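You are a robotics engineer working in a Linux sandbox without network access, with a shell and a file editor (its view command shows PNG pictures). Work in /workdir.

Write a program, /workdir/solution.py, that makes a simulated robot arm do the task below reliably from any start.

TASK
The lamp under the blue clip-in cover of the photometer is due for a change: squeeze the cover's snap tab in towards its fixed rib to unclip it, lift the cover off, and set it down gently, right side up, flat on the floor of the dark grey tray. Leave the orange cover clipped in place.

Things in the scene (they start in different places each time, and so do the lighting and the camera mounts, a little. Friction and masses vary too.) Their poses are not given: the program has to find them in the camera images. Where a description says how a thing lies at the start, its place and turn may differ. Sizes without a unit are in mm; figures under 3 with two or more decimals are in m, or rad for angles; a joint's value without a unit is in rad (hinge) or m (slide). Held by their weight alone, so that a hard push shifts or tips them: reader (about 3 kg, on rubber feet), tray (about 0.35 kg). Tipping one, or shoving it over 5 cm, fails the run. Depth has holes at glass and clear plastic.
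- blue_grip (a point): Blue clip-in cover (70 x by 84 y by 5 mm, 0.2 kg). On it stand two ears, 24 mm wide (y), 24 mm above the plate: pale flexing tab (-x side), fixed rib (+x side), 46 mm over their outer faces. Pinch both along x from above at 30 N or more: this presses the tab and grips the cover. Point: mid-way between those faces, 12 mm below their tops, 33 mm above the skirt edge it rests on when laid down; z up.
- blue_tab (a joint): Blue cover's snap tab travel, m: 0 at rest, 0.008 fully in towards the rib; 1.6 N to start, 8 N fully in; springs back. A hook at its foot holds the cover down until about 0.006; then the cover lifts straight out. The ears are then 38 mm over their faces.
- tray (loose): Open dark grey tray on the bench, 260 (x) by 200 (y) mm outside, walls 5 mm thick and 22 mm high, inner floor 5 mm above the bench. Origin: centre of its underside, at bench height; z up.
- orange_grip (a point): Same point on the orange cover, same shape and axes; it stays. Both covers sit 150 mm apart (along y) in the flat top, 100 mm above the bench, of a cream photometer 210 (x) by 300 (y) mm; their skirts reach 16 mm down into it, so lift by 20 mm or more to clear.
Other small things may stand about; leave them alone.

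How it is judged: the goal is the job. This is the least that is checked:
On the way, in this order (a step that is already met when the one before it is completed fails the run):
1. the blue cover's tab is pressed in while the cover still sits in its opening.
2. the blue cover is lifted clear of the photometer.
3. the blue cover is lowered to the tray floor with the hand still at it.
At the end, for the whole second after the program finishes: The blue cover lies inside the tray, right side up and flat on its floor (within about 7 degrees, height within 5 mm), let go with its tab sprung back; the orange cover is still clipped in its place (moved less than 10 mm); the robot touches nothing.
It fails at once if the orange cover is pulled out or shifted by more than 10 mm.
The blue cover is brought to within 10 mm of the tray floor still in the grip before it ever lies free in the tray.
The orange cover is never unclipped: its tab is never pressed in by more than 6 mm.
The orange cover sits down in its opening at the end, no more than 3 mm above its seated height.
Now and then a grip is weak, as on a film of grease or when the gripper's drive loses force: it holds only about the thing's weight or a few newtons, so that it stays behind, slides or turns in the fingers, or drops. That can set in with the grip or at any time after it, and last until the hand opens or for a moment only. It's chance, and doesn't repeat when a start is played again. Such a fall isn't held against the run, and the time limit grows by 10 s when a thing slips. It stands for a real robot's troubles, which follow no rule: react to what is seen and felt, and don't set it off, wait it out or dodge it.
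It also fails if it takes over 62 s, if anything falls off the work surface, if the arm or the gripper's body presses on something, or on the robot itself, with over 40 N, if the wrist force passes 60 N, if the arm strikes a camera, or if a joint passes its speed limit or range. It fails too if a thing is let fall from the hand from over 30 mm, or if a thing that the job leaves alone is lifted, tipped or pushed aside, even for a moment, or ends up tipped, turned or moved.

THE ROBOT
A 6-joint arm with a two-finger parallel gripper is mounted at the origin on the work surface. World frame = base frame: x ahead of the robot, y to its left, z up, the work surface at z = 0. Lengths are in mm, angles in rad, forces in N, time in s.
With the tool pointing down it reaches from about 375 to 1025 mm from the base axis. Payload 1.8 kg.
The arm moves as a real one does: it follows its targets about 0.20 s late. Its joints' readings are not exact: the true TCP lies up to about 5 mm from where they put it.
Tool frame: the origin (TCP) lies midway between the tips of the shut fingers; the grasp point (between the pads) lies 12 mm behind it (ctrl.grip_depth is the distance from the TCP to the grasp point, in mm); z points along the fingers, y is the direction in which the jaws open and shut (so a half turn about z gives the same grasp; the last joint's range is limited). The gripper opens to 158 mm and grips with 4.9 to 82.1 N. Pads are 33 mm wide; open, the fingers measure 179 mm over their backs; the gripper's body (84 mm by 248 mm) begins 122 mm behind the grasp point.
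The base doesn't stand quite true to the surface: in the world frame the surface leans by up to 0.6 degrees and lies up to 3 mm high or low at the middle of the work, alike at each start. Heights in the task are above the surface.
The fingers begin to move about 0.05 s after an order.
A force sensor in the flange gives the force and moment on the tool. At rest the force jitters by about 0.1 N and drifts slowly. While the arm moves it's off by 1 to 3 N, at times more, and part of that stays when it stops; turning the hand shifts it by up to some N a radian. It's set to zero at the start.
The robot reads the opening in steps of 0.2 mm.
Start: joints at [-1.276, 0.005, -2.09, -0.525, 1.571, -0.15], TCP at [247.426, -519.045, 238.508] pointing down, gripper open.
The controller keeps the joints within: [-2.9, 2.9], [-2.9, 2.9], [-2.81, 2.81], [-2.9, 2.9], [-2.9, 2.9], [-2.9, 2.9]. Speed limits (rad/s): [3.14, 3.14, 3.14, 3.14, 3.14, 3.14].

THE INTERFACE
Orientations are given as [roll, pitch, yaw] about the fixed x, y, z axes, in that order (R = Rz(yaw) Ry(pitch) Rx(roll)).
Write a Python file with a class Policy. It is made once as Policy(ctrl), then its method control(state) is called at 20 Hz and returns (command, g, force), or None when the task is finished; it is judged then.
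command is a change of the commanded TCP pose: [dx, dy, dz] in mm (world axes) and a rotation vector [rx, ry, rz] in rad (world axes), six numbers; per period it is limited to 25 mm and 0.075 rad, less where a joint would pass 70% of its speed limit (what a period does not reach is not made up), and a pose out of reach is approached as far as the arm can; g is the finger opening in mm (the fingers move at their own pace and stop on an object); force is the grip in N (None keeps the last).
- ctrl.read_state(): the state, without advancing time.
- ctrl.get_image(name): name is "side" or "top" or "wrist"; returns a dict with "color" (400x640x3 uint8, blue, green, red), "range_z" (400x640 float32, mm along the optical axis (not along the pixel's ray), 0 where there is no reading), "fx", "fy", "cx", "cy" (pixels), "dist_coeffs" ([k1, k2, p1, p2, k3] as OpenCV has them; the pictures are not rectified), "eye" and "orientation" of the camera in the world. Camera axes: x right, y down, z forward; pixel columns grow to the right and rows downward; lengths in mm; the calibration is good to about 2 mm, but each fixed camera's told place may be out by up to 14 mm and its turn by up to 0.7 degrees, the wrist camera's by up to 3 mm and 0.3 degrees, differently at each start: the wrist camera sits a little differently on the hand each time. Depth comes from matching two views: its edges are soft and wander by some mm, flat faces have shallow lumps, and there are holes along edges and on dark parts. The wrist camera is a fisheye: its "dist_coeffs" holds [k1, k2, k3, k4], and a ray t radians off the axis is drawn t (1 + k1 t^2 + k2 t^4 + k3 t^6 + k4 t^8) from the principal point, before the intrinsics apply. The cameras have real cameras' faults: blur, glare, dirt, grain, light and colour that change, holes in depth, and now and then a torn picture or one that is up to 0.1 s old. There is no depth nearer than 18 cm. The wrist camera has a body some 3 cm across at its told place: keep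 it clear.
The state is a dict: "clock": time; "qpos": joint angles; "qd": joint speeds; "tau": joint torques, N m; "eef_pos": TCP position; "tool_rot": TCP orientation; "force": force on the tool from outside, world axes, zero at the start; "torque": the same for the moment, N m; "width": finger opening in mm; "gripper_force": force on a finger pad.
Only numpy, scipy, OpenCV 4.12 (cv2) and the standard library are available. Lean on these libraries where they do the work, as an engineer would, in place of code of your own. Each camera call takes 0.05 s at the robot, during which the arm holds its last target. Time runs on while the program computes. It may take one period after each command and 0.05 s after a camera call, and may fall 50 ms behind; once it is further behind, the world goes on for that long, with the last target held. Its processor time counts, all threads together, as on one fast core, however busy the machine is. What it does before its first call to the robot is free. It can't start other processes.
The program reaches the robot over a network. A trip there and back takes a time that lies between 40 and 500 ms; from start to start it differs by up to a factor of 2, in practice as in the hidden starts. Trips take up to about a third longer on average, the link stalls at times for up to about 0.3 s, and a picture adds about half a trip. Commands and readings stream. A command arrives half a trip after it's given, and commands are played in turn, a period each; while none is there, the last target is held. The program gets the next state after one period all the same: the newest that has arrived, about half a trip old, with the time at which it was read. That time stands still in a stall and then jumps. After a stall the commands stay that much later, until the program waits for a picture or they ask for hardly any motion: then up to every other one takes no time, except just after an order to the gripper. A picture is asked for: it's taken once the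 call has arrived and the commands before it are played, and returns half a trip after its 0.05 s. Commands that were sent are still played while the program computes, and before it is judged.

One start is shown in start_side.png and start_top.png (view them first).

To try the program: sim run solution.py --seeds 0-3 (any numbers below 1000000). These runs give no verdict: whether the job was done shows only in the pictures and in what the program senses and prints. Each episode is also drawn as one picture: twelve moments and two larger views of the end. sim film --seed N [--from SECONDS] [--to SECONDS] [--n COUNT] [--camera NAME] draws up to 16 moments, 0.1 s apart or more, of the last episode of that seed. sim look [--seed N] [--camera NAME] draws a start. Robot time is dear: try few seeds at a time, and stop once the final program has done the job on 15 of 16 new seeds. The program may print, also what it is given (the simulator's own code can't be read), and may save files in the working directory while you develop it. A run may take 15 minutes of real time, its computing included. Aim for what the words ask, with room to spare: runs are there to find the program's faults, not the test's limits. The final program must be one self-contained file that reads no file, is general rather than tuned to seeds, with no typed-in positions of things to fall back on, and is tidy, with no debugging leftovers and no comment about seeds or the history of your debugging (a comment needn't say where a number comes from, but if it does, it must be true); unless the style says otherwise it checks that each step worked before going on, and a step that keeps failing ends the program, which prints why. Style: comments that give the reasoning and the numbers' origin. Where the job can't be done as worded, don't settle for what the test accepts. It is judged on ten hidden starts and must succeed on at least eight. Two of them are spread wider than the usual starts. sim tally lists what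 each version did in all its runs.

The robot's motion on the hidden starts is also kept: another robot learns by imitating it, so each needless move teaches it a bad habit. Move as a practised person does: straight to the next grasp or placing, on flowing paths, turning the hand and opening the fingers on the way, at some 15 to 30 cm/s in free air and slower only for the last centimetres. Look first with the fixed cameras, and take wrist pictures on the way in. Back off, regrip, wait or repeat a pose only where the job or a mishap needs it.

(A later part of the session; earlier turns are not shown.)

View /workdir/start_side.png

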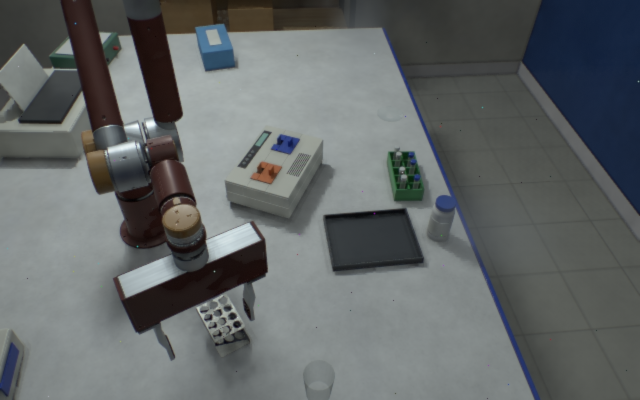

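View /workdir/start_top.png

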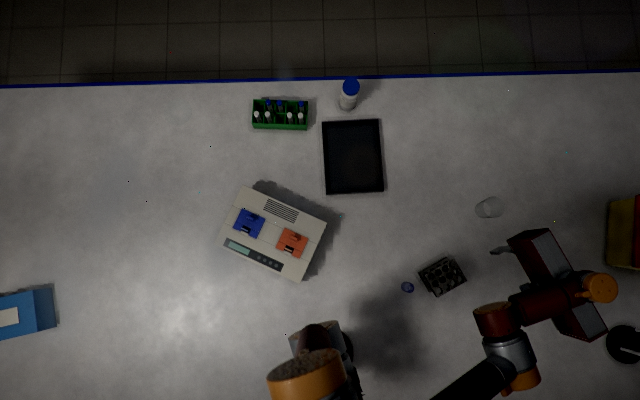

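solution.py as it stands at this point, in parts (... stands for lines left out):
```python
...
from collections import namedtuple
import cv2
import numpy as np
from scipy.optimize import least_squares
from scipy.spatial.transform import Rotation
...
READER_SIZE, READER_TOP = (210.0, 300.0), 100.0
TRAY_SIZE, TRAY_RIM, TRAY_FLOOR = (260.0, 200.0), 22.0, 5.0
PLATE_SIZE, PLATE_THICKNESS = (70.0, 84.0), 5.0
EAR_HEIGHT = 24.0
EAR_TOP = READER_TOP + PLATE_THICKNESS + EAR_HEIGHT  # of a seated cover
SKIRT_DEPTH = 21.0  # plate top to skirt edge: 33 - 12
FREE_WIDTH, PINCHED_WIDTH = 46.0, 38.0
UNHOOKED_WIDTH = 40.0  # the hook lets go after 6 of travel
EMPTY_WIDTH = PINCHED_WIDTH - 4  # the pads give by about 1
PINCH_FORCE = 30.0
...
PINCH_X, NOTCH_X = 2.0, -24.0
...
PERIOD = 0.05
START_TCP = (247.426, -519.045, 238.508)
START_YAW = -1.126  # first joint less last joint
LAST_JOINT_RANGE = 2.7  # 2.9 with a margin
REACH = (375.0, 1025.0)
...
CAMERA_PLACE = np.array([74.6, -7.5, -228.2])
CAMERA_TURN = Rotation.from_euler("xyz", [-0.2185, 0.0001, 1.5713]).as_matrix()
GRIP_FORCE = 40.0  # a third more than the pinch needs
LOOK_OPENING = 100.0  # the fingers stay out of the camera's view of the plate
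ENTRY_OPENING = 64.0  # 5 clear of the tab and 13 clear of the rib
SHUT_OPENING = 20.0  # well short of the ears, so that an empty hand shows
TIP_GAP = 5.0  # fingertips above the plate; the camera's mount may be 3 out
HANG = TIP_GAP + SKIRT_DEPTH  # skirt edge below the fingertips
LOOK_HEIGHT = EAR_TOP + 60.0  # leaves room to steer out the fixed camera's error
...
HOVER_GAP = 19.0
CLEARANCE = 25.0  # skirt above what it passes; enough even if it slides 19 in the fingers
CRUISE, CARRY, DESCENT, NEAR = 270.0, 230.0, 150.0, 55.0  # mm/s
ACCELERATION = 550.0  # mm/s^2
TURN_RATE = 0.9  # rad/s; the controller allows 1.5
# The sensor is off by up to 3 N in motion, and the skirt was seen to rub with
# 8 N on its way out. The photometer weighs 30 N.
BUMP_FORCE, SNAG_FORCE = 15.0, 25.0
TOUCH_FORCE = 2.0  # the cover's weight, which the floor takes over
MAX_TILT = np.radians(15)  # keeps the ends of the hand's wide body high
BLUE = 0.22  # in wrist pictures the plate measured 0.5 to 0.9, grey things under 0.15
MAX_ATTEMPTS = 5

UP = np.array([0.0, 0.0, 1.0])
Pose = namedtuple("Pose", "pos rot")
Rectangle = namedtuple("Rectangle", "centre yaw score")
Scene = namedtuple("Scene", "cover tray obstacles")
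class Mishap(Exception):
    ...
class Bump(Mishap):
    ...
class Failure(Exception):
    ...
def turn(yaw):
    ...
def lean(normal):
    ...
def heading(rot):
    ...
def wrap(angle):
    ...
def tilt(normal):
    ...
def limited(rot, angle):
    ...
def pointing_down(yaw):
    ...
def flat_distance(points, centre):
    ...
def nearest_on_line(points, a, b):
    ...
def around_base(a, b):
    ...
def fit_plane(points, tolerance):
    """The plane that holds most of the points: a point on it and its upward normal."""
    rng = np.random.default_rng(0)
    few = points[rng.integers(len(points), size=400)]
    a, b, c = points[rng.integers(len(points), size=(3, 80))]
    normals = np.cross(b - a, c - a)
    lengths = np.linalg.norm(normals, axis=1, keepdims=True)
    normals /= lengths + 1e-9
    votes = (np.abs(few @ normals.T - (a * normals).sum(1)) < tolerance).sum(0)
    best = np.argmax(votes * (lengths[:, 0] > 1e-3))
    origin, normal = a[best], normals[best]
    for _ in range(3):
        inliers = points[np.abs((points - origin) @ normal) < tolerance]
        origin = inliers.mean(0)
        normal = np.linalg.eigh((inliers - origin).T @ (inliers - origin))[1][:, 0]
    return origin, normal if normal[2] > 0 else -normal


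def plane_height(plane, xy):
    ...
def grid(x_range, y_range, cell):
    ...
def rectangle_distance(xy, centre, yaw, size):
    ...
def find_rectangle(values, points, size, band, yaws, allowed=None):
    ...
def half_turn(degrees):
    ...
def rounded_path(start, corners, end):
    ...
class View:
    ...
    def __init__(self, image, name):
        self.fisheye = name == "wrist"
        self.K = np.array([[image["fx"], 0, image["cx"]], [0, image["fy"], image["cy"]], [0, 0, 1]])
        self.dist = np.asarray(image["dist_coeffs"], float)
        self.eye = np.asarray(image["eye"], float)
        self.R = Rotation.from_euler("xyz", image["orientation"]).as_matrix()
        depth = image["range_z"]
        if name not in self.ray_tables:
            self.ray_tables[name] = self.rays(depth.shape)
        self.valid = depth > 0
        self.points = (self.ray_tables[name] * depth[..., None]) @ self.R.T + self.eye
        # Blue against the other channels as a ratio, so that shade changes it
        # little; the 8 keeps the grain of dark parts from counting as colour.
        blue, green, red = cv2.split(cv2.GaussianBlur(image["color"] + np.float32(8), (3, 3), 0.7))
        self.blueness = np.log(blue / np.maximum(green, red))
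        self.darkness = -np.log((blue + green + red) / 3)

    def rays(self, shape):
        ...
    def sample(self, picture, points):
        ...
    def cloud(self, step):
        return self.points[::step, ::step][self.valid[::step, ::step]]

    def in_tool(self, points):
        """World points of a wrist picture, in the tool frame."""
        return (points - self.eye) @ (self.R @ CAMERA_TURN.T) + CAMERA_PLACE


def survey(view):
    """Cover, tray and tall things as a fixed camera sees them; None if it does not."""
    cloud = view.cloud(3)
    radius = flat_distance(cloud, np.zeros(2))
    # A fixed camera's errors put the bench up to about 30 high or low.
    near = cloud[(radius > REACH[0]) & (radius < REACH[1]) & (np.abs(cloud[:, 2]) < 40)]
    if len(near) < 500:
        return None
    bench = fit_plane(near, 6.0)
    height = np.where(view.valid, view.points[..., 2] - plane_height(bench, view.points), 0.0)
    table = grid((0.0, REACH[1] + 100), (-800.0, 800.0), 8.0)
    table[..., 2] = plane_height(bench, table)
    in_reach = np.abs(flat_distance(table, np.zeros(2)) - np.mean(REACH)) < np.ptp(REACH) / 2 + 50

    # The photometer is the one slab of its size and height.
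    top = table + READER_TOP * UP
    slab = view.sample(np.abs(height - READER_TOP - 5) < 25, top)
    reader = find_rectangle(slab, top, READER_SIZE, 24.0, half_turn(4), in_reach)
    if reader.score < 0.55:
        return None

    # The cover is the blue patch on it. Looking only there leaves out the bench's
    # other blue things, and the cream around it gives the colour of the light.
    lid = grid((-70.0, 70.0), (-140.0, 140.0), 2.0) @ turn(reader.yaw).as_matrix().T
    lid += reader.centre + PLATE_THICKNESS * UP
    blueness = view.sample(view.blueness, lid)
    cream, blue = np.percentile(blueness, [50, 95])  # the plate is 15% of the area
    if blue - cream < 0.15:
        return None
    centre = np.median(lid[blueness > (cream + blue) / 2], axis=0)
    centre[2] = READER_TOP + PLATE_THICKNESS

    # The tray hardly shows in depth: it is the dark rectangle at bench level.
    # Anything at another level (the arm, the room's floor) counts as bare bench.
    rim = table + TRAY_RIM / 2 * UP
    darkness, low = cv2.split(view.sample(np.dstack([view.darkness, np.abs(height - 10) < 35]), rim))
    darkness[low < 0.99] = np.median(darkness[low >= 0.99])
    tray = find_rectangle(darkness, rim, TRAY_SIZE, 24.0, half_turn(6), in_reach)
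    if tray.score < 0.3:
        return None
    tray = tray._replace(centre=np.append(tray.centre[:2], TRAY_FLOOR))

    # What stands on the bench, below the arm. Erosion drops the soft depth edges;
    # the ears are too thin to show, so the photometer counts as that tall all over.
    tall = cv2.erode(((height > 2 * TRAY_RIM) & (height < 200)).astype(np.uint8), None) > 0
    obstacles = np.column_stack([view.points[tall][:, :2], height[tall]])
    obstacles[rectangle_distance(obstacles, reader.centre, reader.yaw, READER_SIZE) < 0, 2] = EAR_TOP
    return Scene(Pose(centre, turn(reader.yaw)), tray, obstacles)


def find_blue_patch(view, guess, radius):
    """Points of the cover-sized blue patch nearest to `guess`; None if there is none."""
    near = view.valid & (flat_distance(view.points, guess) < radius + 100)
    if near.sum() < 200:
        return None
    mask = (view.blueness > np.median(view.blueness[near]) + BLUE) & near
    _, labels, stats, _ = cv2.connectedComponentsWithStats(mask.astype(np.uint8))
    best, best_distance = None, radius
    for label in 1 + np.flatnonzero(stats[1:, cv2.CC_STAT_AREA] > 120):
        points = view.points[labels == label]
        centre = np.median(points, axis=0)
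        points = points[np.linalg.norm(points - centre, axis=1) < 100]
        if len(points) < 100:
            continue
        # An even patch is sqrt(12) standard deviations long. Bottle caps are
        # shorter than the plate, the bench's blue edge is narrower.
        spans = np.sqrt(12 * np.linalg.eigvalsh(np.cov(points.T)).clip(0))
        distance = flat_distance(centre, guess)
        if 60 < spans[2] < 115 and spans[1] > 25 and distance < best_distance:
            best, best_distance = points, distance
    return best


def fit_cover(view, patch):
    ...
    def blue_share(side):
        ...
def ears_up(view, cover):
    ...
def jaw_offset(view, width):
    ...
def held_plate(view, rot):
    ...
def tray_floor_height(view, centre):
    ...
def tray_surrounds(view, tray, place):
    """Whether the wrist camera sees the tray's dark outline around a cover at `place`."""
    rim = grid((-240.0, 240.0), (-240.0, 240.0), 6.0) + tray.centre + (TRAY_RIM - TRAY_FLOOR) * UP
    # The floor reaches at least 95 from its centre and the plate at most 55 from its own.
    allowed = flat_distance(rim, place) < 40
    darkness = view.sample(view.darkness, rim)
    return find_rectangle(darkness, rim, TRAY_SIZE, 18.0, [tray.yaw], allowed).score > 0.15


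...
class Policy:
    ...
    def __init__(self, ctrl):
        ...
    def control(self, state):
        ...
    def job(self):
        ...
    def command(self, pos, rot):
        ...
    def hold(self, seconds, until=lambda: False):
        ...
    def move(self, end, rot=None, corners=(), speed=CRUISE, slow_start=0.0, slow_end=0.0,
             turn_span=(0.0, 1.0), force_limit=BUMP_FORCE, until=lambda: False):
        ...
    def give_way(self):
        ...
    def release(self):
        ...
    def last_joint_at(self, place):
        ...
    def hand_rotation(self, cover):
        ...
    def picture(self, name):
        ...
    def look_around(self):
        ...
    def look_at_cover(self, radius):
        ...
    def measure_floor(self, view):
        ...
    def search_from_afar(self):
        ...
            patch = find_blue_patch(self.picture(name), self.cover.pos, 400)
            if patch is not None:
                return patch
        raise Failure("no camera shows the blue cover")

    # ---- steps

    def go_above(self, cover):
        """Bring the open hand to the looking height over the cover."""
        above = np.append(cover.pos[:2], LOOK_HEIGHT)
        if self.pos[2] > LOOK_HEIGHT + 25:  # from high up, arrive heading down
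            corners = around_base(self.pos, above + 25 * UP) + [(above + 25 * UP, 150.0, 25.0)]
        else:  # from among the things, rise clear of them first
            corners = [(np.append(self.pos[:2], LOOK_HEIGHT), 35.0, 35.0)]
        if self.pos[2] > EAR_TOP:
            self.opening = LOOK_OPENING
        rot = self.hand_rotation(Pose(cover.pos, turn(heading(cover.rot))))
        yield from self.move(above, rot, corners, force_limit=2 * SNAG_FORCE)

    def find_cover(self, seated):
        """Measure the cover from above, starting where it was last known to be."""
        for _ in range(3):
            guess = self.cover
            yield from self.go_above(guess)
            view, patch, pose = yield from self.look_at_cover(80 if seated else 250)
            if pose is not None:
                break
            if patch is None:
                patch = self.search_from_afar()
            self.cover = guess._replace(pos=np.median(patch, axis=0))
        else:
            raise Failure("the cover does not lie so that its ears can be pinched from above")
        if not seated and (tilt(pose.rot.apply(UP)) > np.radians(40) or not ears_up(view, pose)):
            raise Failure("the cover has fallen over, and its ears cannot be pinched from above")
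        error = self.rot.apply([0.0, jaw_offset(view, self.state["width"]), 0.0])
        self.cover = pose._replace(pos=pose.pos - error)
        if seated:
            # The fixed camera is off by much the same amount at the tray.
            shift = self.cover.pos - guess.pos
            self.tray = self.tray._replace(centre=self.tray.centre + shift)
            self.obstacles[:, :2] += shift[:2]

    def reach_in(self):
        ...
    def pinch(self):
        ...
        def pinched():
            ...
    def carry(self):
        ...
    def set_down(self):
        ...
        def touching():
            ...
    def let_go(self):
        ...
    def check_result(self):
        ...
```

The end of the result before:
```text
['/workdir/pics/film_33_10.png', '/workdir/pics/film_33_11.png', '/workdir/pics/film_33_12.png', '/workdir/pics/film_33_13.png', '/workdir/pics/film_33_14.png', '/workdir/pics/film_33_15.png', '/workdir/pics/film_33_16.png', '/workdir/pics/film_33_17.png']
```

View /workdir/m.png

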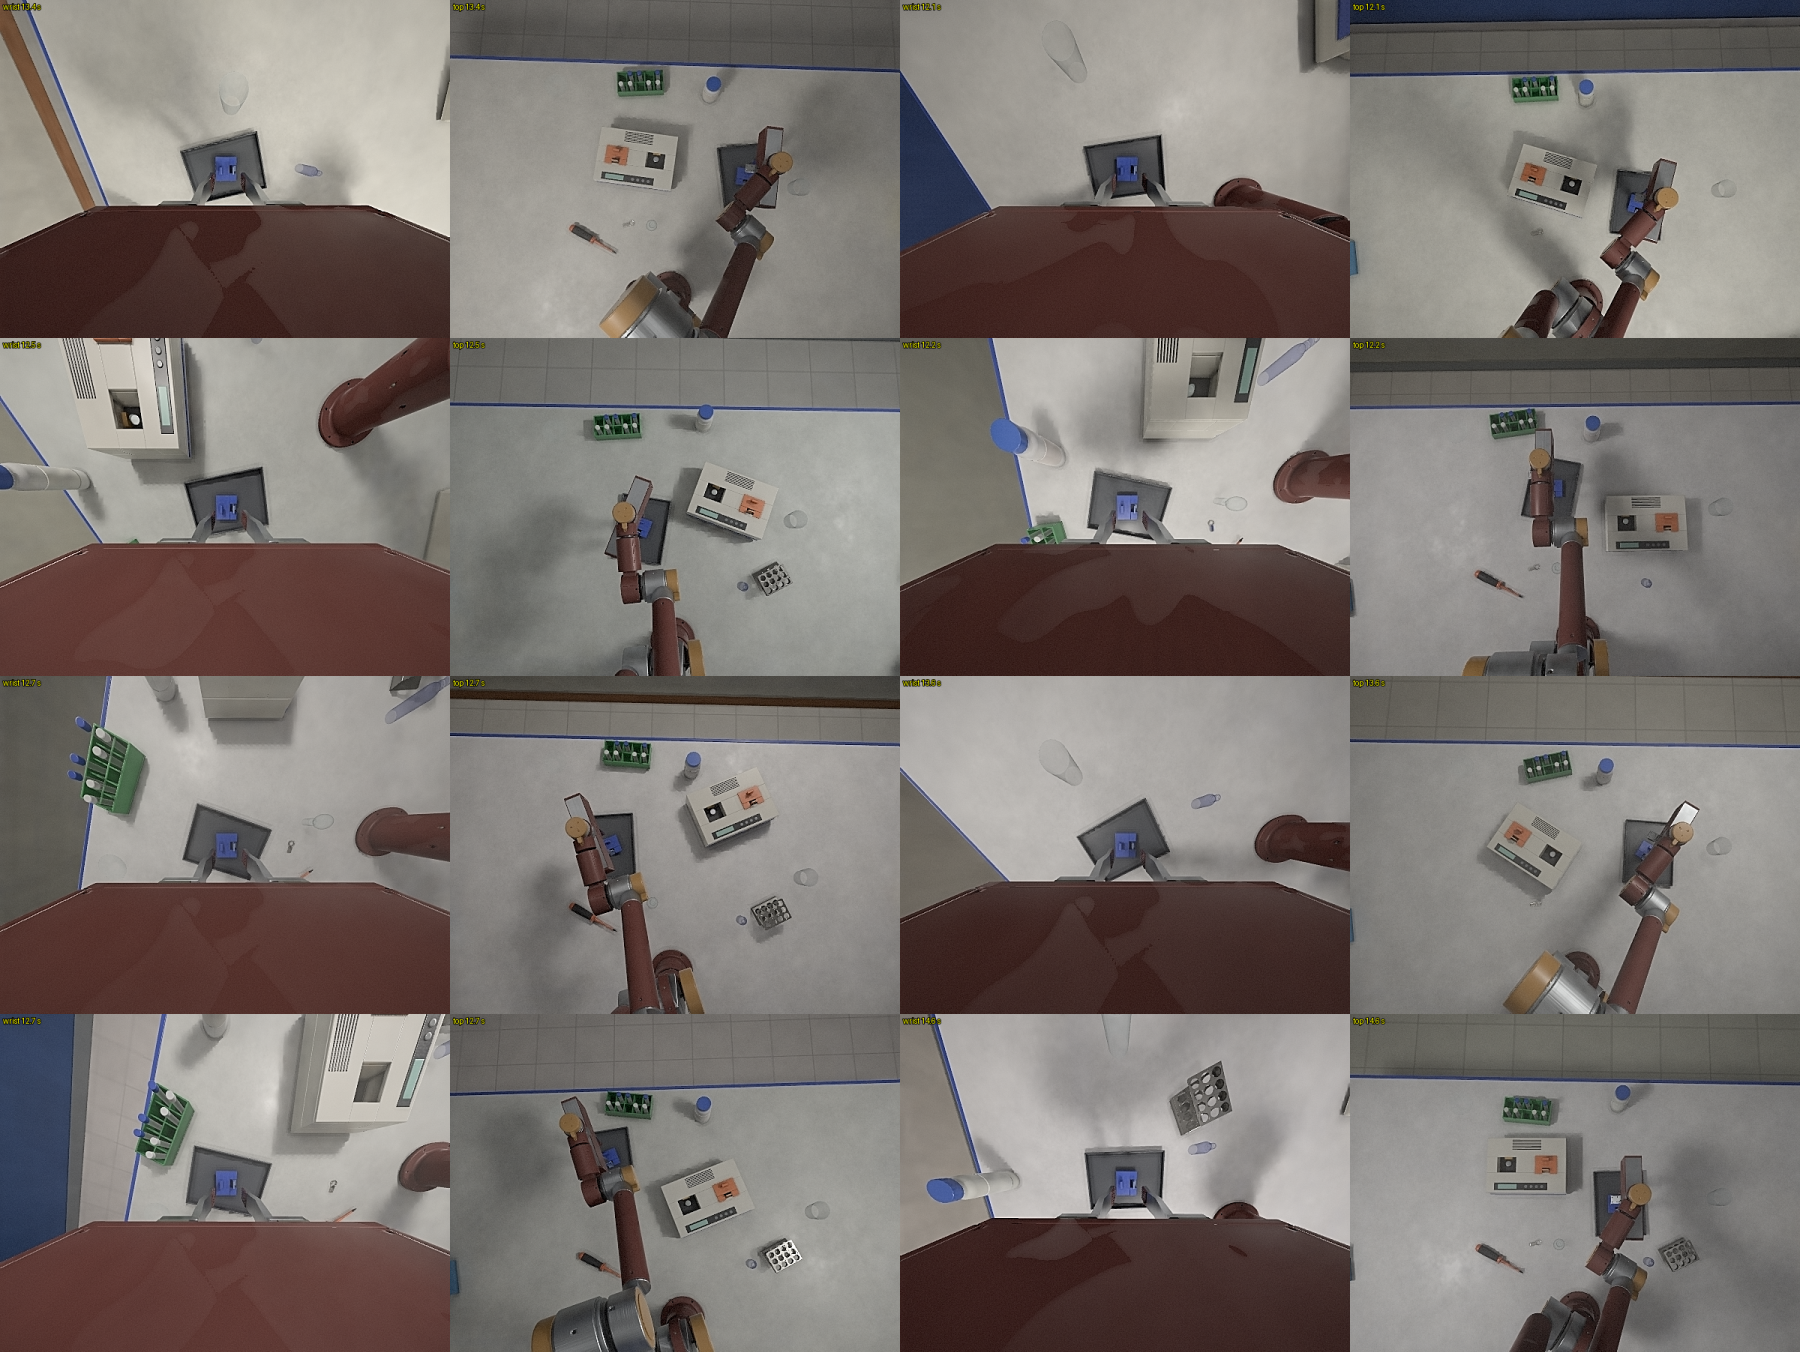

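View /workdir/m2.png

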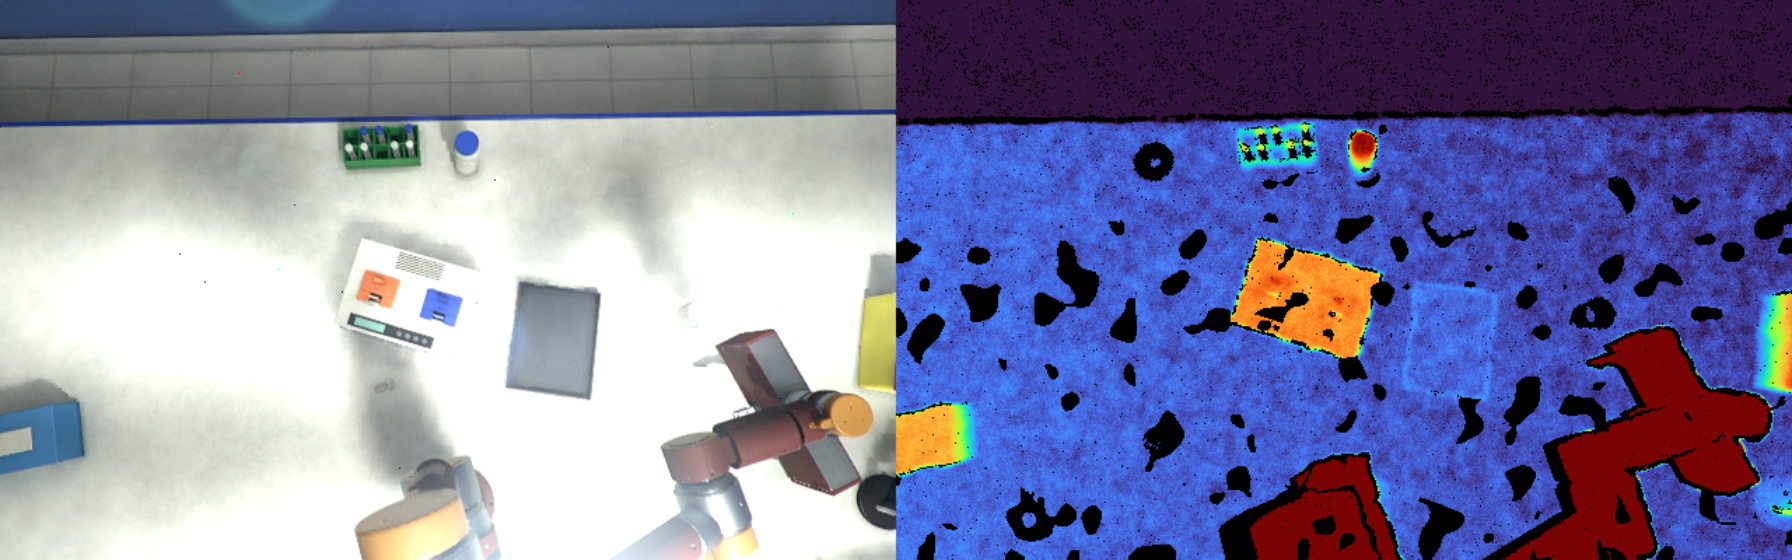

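```bash
cd /workdir; cat > t3.py <<'E'
import pickle,glob,sys
import solution as S
from solution import *
o=S.find_rectangle
def fr(v,p,s,b,y,al=None):
    r=o(v,p,s,b,y,al);r2=o(v,p,s,b,y,al&(flat_distance(p,r.centre)>120))
    print('%.2f'%r.score,r.centre[:2],'%.2f'%r.yaw,'2nd %.2f'%r2.score,r2.centre[:2],end=' | ');return r
S.find_rectangle=fr
for f in sorted(glob.glob('d/r_*'))[14:]:
    log,ims=pickle.load(open(f,'rb'));survey(View(ims[0][1],'top'));print()
for n in('top','side'):
  print(n)
  for f in sorted(glob.glob('d/cap*')):
    survey(View(pickle.load(open(f,'rb'))[n],n));print()
E
python3 t3.py; for s in $(seq 200 235); do sim look --seed $s --camera top >/dev/null; done; python3 - <<'E'
import cv2,glob,numpy as np,os
fs=sorted(glob.glob('/workdir/pics/look_*'),key=os.path.getmtime)[-36:]
I=[cv2.imread(f)[60:330,170:490] for f in fs]
cv2.imwrite('/workdir/m.png',np.vstack([np.hstack(I[k:k+6]) for k in range(0,36,6)]))
E
```

View /workdir/m.png

```text
0.75 [456. 104.] -0.31 2nd 0.32 [416. -16.] | 0.47 [ 360. -240.] -0.10 2nd 0.34 [816. 184.] | 
0.84 [520. 144.] -0.10 2nd 0.34 [536. 264.] | 1.59 [ 472. -296.] 0.10 2nd 0.54 [ 592. -280.] | 
0.78 [ 448. -256.] 0.03 2nd 0.30 [ 456. -136.] | 1.55 [600. 112.] -0.21 2nd 0.49 [800. 264.] | 
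0.82 [ 528. -216.] -0.31 2nd 0.34 [ 488. -336.] | 1.27 [432. 144.] -0.21 2nd 0.46 [312. 160.] | 
0.83 [ 648. -208.] 0.38 2nd 0.32 [592. -96.] | 1.77 [480. 272.] 0.10 2nd 0.65 [600. 288.] | 
0.80 [488. 176.] -0.59 2nd 0.34 [552. 280.] | 1.07 [ 480. -272.] 0.00 2nd 0.57 [760. 136.] | 
0.81 [ 448. -112.] 0.38 2nd 0.30 [ 496. -240.] | 1.65 [624. 288.] 0.10 2nd 0.55 [744. 296.] | 
0.83 [552. 216.] -0.03 2nd 0.31 [544. 336.] | 1.87 [ 416. -144.] 0.00 2nd 0.65 [ 544. -144.] | 
top
0.83 [ 384. -168.] 0.17 2nd 0.31 [ 400. -288.] | 1.46 [584. 264.] 0.00 2nd 0.67 [720. 256.] | 
0.84 [512. 200.] 0.03 2nd 0.34 [504. 320.] | 1.92 [ 632. -144.] -0.21 2nd 0.73 [ 752. -160.] | 
0.82 [ 536. -152.] -0.03 2nd 0.32 [544. -32.] | 0.96 [560. 200.] -0.10 2nd 0.46 [776. 160.] | 
0.81 [672. 192.] -0.17 2nd 0.32 [656.  72.] | 1.56 [ 528. -256.] -0.10 2nd 0.61 [ 648. -272.] | 
0.84 [520. 184.] 0.31 2nd 0.34 [560.  64.] | 1.98 [ 672. -104.] -0.10 2nd 0.71 [ 832. -112.] | 
0.85 [ 400. -240.] -0.03 2nd 0.31 [ 408. -120.] | 1.31 [528. 120.] -0.21 2nd 0.43 [864. 216.] | 
0.85 [ 592. -200.] -0.10 2nd 0.33 [ 584. -320.] | 1.39 [592. 144.] 0.10 2nd 0.60 [792. 208.] | 
0.83 [496. 256.] 0.59 2nd 0.31 [432. 360.] | 1.84 [464. -96.] -0.10 2nd 0.63 [ 584. -104.] | 
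side
0.54 [ 400. -208.] 0.17 2nd 0.25 [ 520. -240.] | 
0.65 [520. 200.] 0.10 2nd 0.27 [512. 320.] | 0.44 [ 672. -152.] 1.36 2nd 0.32 [888. 216.] | 
0.82 [ 544. -160.] -0.10 2nd 0.33 [552. -40.] | 0.76 [568. 208.] -0.10 2nd 0.28 [768. 200.] | 
0.74 [672. 168.] -0.17 2nd 0.33 [696. 288.] | 0.73 [ 528. -264.] -0.10 2nd 0.28 [856. 248.] | 
0.79 [536. 184.] 0.31 2nd 0.30 [576.  64.] | 0.73 [696. -88.] 0.00 2nd 0.26 [840. -88.] | 
0.50 [ 400. -248.] -0.03 2nd 0.27 [ 512. -200.] | 
0.76 [ 584. -200.] -0.10 2nd 0.31 [600. -80.] | 0.66 [584. 160.] 0.10 2nd 0.23 [704. 176.] | 
0.79 [496. 248.] 0.52 2nd 0.31 [560. 144.] | 0.69 [464. -96.] 0.00 2nd 0.27 [864. 152.] |
```

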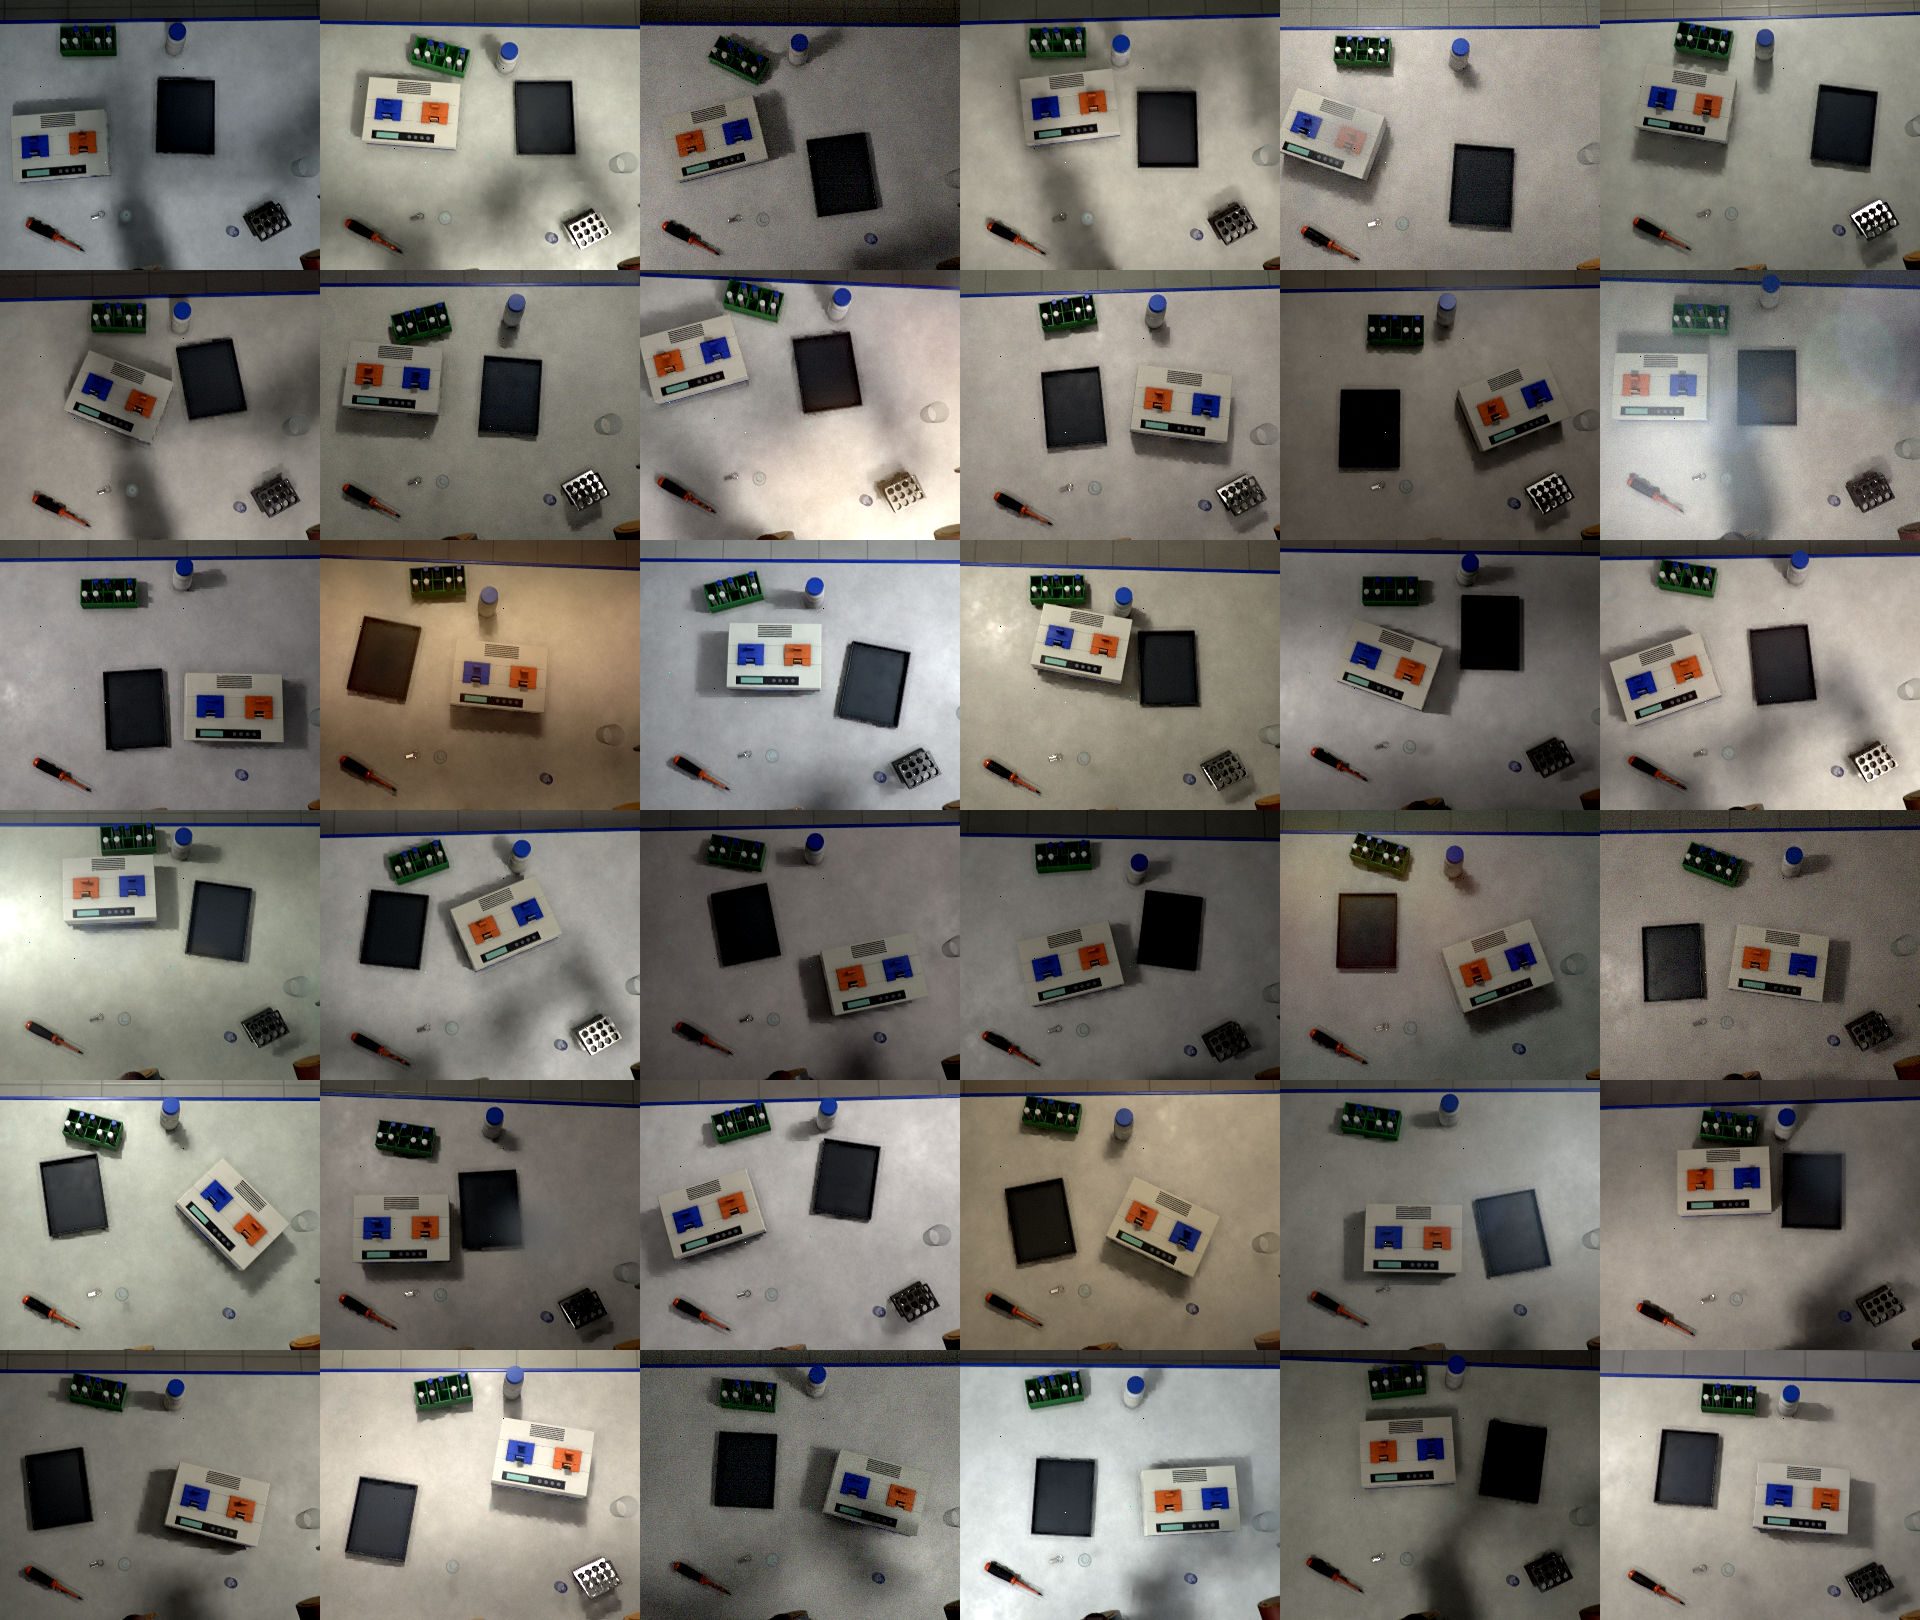

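```bash
cd /workdir; python3 - <<'E'
s=open('solution.py').read()
def rep(a,b):
    global s
    assert s.count(a)==1,(s.count(a),a)
    s=s.replace(a,b)
rep('''        blue, green, red = cv2.split(cv2.GaussianBlur(image["color"] + np.float32(8), (3, 3), 0.7))
''','''        color = cv2.GaussianBlur(image["color"] + np.float32(8), (3, 3), 0.7)
        # Most of every picture is grey bench, which gives the colour of the light.
        grey = color[::8, ::8][self.valid[::8, ::8]]
        blue, green, red = cv2.split(color / np.median(grey, axis=0) if len(grey) else color)
''')
rep('''def survey(view):''','''def dark_edges(darkness, cell):
    """+1 on the dark side of an edge and -1 on its light side, however strong it is.

    Thus a whole but faint outline (a tray with glare on it) outscores a part of
    a strong one (a black rack), and soft shadows count for little.
    """
    return np.clip((darkness - cv2.GaussianBlur(darkness, None, 16.0 / cell)) / 0.08, -1.0, 1.0)


def survey(view):''')
rep('''    tray = find_rectangle(darkness, rim, TRAY_SIZE, 24.0, half_turn(6), in_reach)
    if tray.score < 0.3:''','''    tray = find_rectangle(dark_edges(darkness, 8.0), rim, TRAY_SIZE, 24.0, half_turn(6), in_reach)
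    if tray.score < 0.9:  # of 2 at most''')
rep('''    darkness = view.sample(view.darkness, rim)
    return find_rectangle(darkness, rim, TRAY_SIZE, 18.0, [tray.yaw], allowed).score > 0.15''','''    edges = dark_edges(view.sample(view.darkness, rim), 6.0)
    # The hand hides part of the outline.
    return find_rectangle(edges, rim, TRAY_SIZE, 18.0, [tray.yaw], allowed).score > 0.5''')
rep('''    mask = (view.blueness > np.median(view.blueness[near]) + BLUE) & near
    _, labels, stats, _ = cv2.connectedComponentsWithStats(mask.astype(np.uint8))
''','''    mask = (view.blueness > np.median(view.blueness[near]) + BLUE) & near
    # Closing joins up a patch that holes in the depth have cut in pieces.
    joined = cv2.morphologyEx(mask.astype(np.uint8), cv2.MORPH_CLOSE, np.ones((5, 5)))
    _, labels, stats, _ = cv2.connectedComponentsWithStats(joined)
''')
rep('''        points = view.points[labels == label]
''','''        points = view.points[(labels == label) & mask]
''')
rep('BLUE = 0.22  # in wrist pictures the plate measured 0.5 to 0.9, grey things under 0.15','BLUE = 0.18  # the plate measured 0.5 to 0.9 in wrist pictures; haze would lower that')
rep('''    def go_above(self, cover):
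        """Bring the open hand to the looking height over the cover."""
        above = np.append(cover.pos[:2], LOOK_HEIGHT)
''','''    def go_above(self, cover, aside):
        """Bring the open hand to the looking height, over the cover or `aside` of it."""
        rot = self.hand_rotation(Pose(cover.pos, turn(heading(cover.rot))))
        above = np.append(cover.pos[:2], LOOK_HEIGHT) - rot.apply([aside, 0.0, 0.0])
''')
rep('''        rot = self.hand_rotation(Pose(cover.pos, turn(heading(cover.rot))))
        yield from self.move(above''','''        yield from self.move(above''')
rep('''        for _ in range(3):
            guess = self.cover
            yield from self.go_above(guess)
''','''        known = self.cover
        for aside in (0.0, 35.0, 70.0):  # another viewpoint gets round glare or a finger
            yield from self.go_above(self.cover, aside)
''')
rep('self.cover = guess._replace(pos=np.median(patch, axis=0))','self.cover = known._replace(pos=np.median(patch, axis=0))')
rep('shift = self.cover.pos - guess.pos','shift = self.cover.pos - known.pos')
rep('''raise Failure("the cover does not lie so that its ears can be pinched from above")''','''raise Failure("the wrist camera does not show the cover's plate from above")''')
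open('solution.py','w').write(s)
E
python3 t3.py | cut -d'|' -f2;  OMP_NUM_THREADS=1 python3 t2.py 8 | grep -o -E "\[\([0-9]+.*blue [-0-9. a-z]*|True [0-9.]+ \[.*|None|Error.*" | paste - - - | head -30
```

```text
 1.40 [ 360. -240.] -0.10 2nd 0.58 [816. 192.] 
 1.56 [ 472. -288.] 0.10 2nd 0.77 [784. 152.] 
 1.66 [600. 112.] -0.21 2nd 0.62 [ 448. -568.] 
 1.38 [432. 144.] -0.21 2nd 0.70 [ 552. -264.] 
 1.68 [480. 272.] 0.10 2nd 0.82 [ 576. -160.] 
 1.25 [ 480. -272.] 0.00 2nd 0.59 [ 864. -128.] 
 1.61 [624. 288.] 0.10 2nd 0.75 [464. -16.] 
 1.63 [ 416. -144.] 0.00 2nd 0.70 [600. 128.] 
top
 1.66 [584. 264.] 0.00 2nd 0.62 [824. 256.] 
 1.69 [ 632. -144.] -0.21 2nd 0.65 [872. 136.] 
 1.23 [560. 200.] -0.10 2nd 0.67 [ 472. -256.] 
 1.69 [ 528. -256.] -0.10 2nd 0.55 [856. -16.] 
 1.61 [ 672. -104.] -0.10 2nd 0.64 [ 832. -104.] 
 1.53 [520. 120.] -0.21 2nd 0.55 [ 440. -360.] 
 1.52 [592. 144.] 0.10 2nd 0.73 [ 504. -264.] 
 1.70 [464. -96.] -0.10 2nd 0.67 [864.  80.] 
side
 
 0.67 [ 672. -152.] 1.36 2nd 0.64 [528.  64.] 
 1.31 [568. 208.] -0.10 2nd 0.52 [712. 200.] 
 1.38 [ 528. -264.] -0.10 2nd 0.57 [ 824. -528.] 
 1.15 [688. -88.] 0.00 2nd 0.64 [880. 216.] 
 
 1.25 [584. 160.] 0.10 2nd 0.53 [ 496. -264.] 
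 1.30 [464. -96.] 0.00 2nd 0.67 [864. 160.] 
[(581, -0.6)] rough 0.83 blue 0.71 bg -0.03 jaw 0.6 	[(579, 1.1)] rough 0.83 blue 0.62 bg 0.03 jaw 0.7 	True 1.25 [ 0.6 -1.2 -4.5]
[(623, -0.7)] rough 0.81 blue 0.72 bg -0.02 jaw 0.7 	[(463, 0.0)] rough 0.86 blue 0.81 bg 0.00 jaw 0.8 	[(596, 1.0)] rough 0.82 blue 0.69 bg 0.03 jaw 1.3 
True 1.38 [ 4.6 -7.3  3. ]	[(568, -0.7)] rough 0.81 blue 0.79 bg -0.02 jaw 1.6 	[(695, 0.3)] rough 0.83 blue 0.72 bg -0.01 jaw 1.4 
[(621, -1.0)] rough 0.76 blue 0.65 bg 0.01 jaw 1.3 	[(632, 0.8)] rough 0.84 blue 0.56 bg 0.07 jaw 1.6 	[(628, 0.3)] rough 0.82 blue 0.57 bg 0.02 jaw 1.7 
True 1.20 [ 2.3  1.1 -4. ]	[(598, -0.8)] rough 0.81 blue 0.74 bg -0.05 jaw -0.1 	[(539, 1.1)] rough 0.81 blue 0.64 bg -0.03 jaw 0.1 
[(603, 0.9)] rough 0.81 blue 0.71 bg 0.03 jaw 0.0 	True 1.35 [ 0.6 -6.3 -4.5]	[(716, -0.9)] rough 0.80 blue 0.80 bg -0.01 jaw -0.2 
[(537, 0.6)] rough 0.82 blue 0.72 bg 0.10 jaw -0.1 	[(637, 0.6)] rough 0.82 blue 0.79 bg 0.09 jaw 0.2 	True 1.14 [ 6.8 -0.2 -3.2]
[(658, -1.0)] rough 0.80 blue 0.77 bg -0.01 jaw 1.5 	[(611, 0.6)] rough 0.83 blue 0.75 bg 0.07 jaw 2.1 	True 1.32 [ 5.5 -0.4 -0.6]
[(602, -0.7)] rough 0.79 blue 0.73 bg -0.01 jaw -1.2 	[(609, 0.8)] rough 0.81 blue 0.72 bg 0.08 jaw -1.5 	True 1.31 [2.5 2.9 1.8]
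[(541, -0.5)] rough 0.84 blue 0.70 bg -0.03 jaw 2.3 	[(586, 0.9)] rough 0.83 blue 0.50 bg -0.01 jaw 2.4 	True 1.35 [-2.2  4.2 -2.9]
[(691, -0.7)] rough 0.80 blue 0.91 bg -0.04 jaw 0.1 	[(669, 1.2)] rough 0.81 blue 0.82 bg 0.10 jaw 0.5 	True 1.18 [-11.   -7.6  -4.3]
[(707, -0.8)] rough 0.82 blue 0.84 bg -0.05 jaw 1.3 	[(687, 1.1)] rough 0.81 blue 0.76 bg 0.04 jaw 1.4 	True 1.36 [ 3.4 -2.8 -3.9]
[(693, -0.8)] rough 0.78 blue 0.60 bg -0.04 jaw -2.1 	[(653, 0.6)] rough 0.79 blue 0.66 bg 0.02 jaw -1.8 	True 1.19 [ 3.5 -7.8 -1.9]
[(694, -0.6)] rough 0.84 blue 0.74 bg -0.03 jaw 0.3 	[(680, 1.1)] rough 0.80 blue 0.70 bg 0.05 jaw 0.5 	True 1.29 [-5.1  4.7 -4.3]
[(568, -0.6)] rough 0.78 blue 0.72 bg -0.04 jaw 0.4 	[(567, 0.8)] rough 0.80 blue 0.71 bg 0.01 jaw 1.1 	True 1.38 [ 4.  -7.8 -2.6]
```

```bash
cd /workdir; sed -i 's/\[tray.yaw\], allowed).score > 0.5/[tray.yaw], allowed).score > 0.7/' solution.py; cat solution.py devtail.py > dev.py; for s in 211 213 224 228; do sim run dev.py --seeds $s | grep -v -E "drawn|run$"; done
cat > weaktail.py <<'E'

_B2=Policy
class Policy(_B2):
    n=0;k=None;over=False
    def control(s,st):
        r=super().control(st)
        if r is None or s.over: return r
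        if s.opening==SHUT_OPENING:
            s.n+=1
            if s.n>WEAK_FROM:
                if s.n==WEAK_FROM+1: print('weak',st['clock'])
                return r[0],r[1],4.9
        elif s.n: s.over=True
        return r
E
for c in "0 222" "11 223" "30 208"; do set -- $c; (cat solution.py devtail.py weaktail.py; echo "WEAK_FROM=$1") > weak.py; echo "== $1"; sim run weak.py --seeds $2| grep -v -E "run$"; done
```

```text
seed 211: ran (12.96 s, 0.07 s of it while the program computed)
  peaks (forces smoothed over 0.04 s; joint_speed as a share of its limit): {'wrist_N': 6.32, 'joint_speed': 0.25}
  printed:
    Done: the blue cover lies flat in the tray.
    log 215558374 cpu [0.22, 0.13, 0.11]
seed 213: ran (12.29 s, 0.12 s of it while the program computed)
  peaks (forces smoothed over 0.04 s; joint_speed as a share of its limit): {'wrist_N': 7.24, 'joint_speed': 0.28}
  printed:
    Done: the blue cover lies flat in the tray.
    log 215574881 cpu [0.29, 0.11, 0.03, 0.09]
seed 224: ran (12.37 s, 0.12 s of it while the program computed)
  peaks (forces smoothed over 0.04 s; joint_speed as a share of its limit): {'wrist_N': 7.28, 'joint_speed': 0.4}
  printed:
    Done: the blue cover lies flat in the tray.
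    log 215591615 cpu [0.29, 0.13, 0.03, 0.1]
seed 228: ran (13.6 s, 0.12 s of it while the program computed)
  peaks (forces smoothed over 0.04 s; joint_speed as a share of its limit): {'wrist_N': 6.78, 'joint_speed': 0.28}
  printed:
    Done: the blue cover lies flat in the tray.
    log 215609551 cpu [0.31, 0.12, 0.07]
== 0
seed 222: ran (13.53 s, 0.14 s of it while the program computed)
  peaks (forces smoothed over 0.04 s; joint_speed as a share of its limit): {'wrist_N': 7.33, 'joint_speed': 0.2}
  printed:
    weak 3.825
    At 5.0 s the pinch was too weak.
    Done: the blue cover lies flat in the tray.
    log 215626350 cpu [0.35, 0.12, 0.09]
seed 222 drawn, picture: /workdir/pics/film_38_222.png
== 11
seed 223: ran (12.89 s, 0.14 s of it while the program computed)
  peaks (forces smoothed over 0.04 s; joint_speed as a share of its limit): {'wrist_N': 7.9, 'joint_speed': 0.34}
  printed:
    weak 4.9417
    Done: the blue cover lies flat in the tray.
    log 215641292 cpu [0.25, 0.13, 0.03, 0.09]
seed 223 drawn, picture: /workdir/pics/film_39_223.png
== 30
seed 208: ran (14.16 s, 0.15 s of it while the program computed)
  peaks (forces smoothed over 0.04 s; joint_speed as a share of its limit): {'wrist_N': 8.35, 'joint_speed': 0.2}
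  printed:
    weak 7.4083
    Done: the blue cover lies flat in the tray.
    log 215657539 cpu [0.24, 0.1, 0.03, 0.11]
seed 208 drawn, picture: /workdir/pics/film_40_208.png
```

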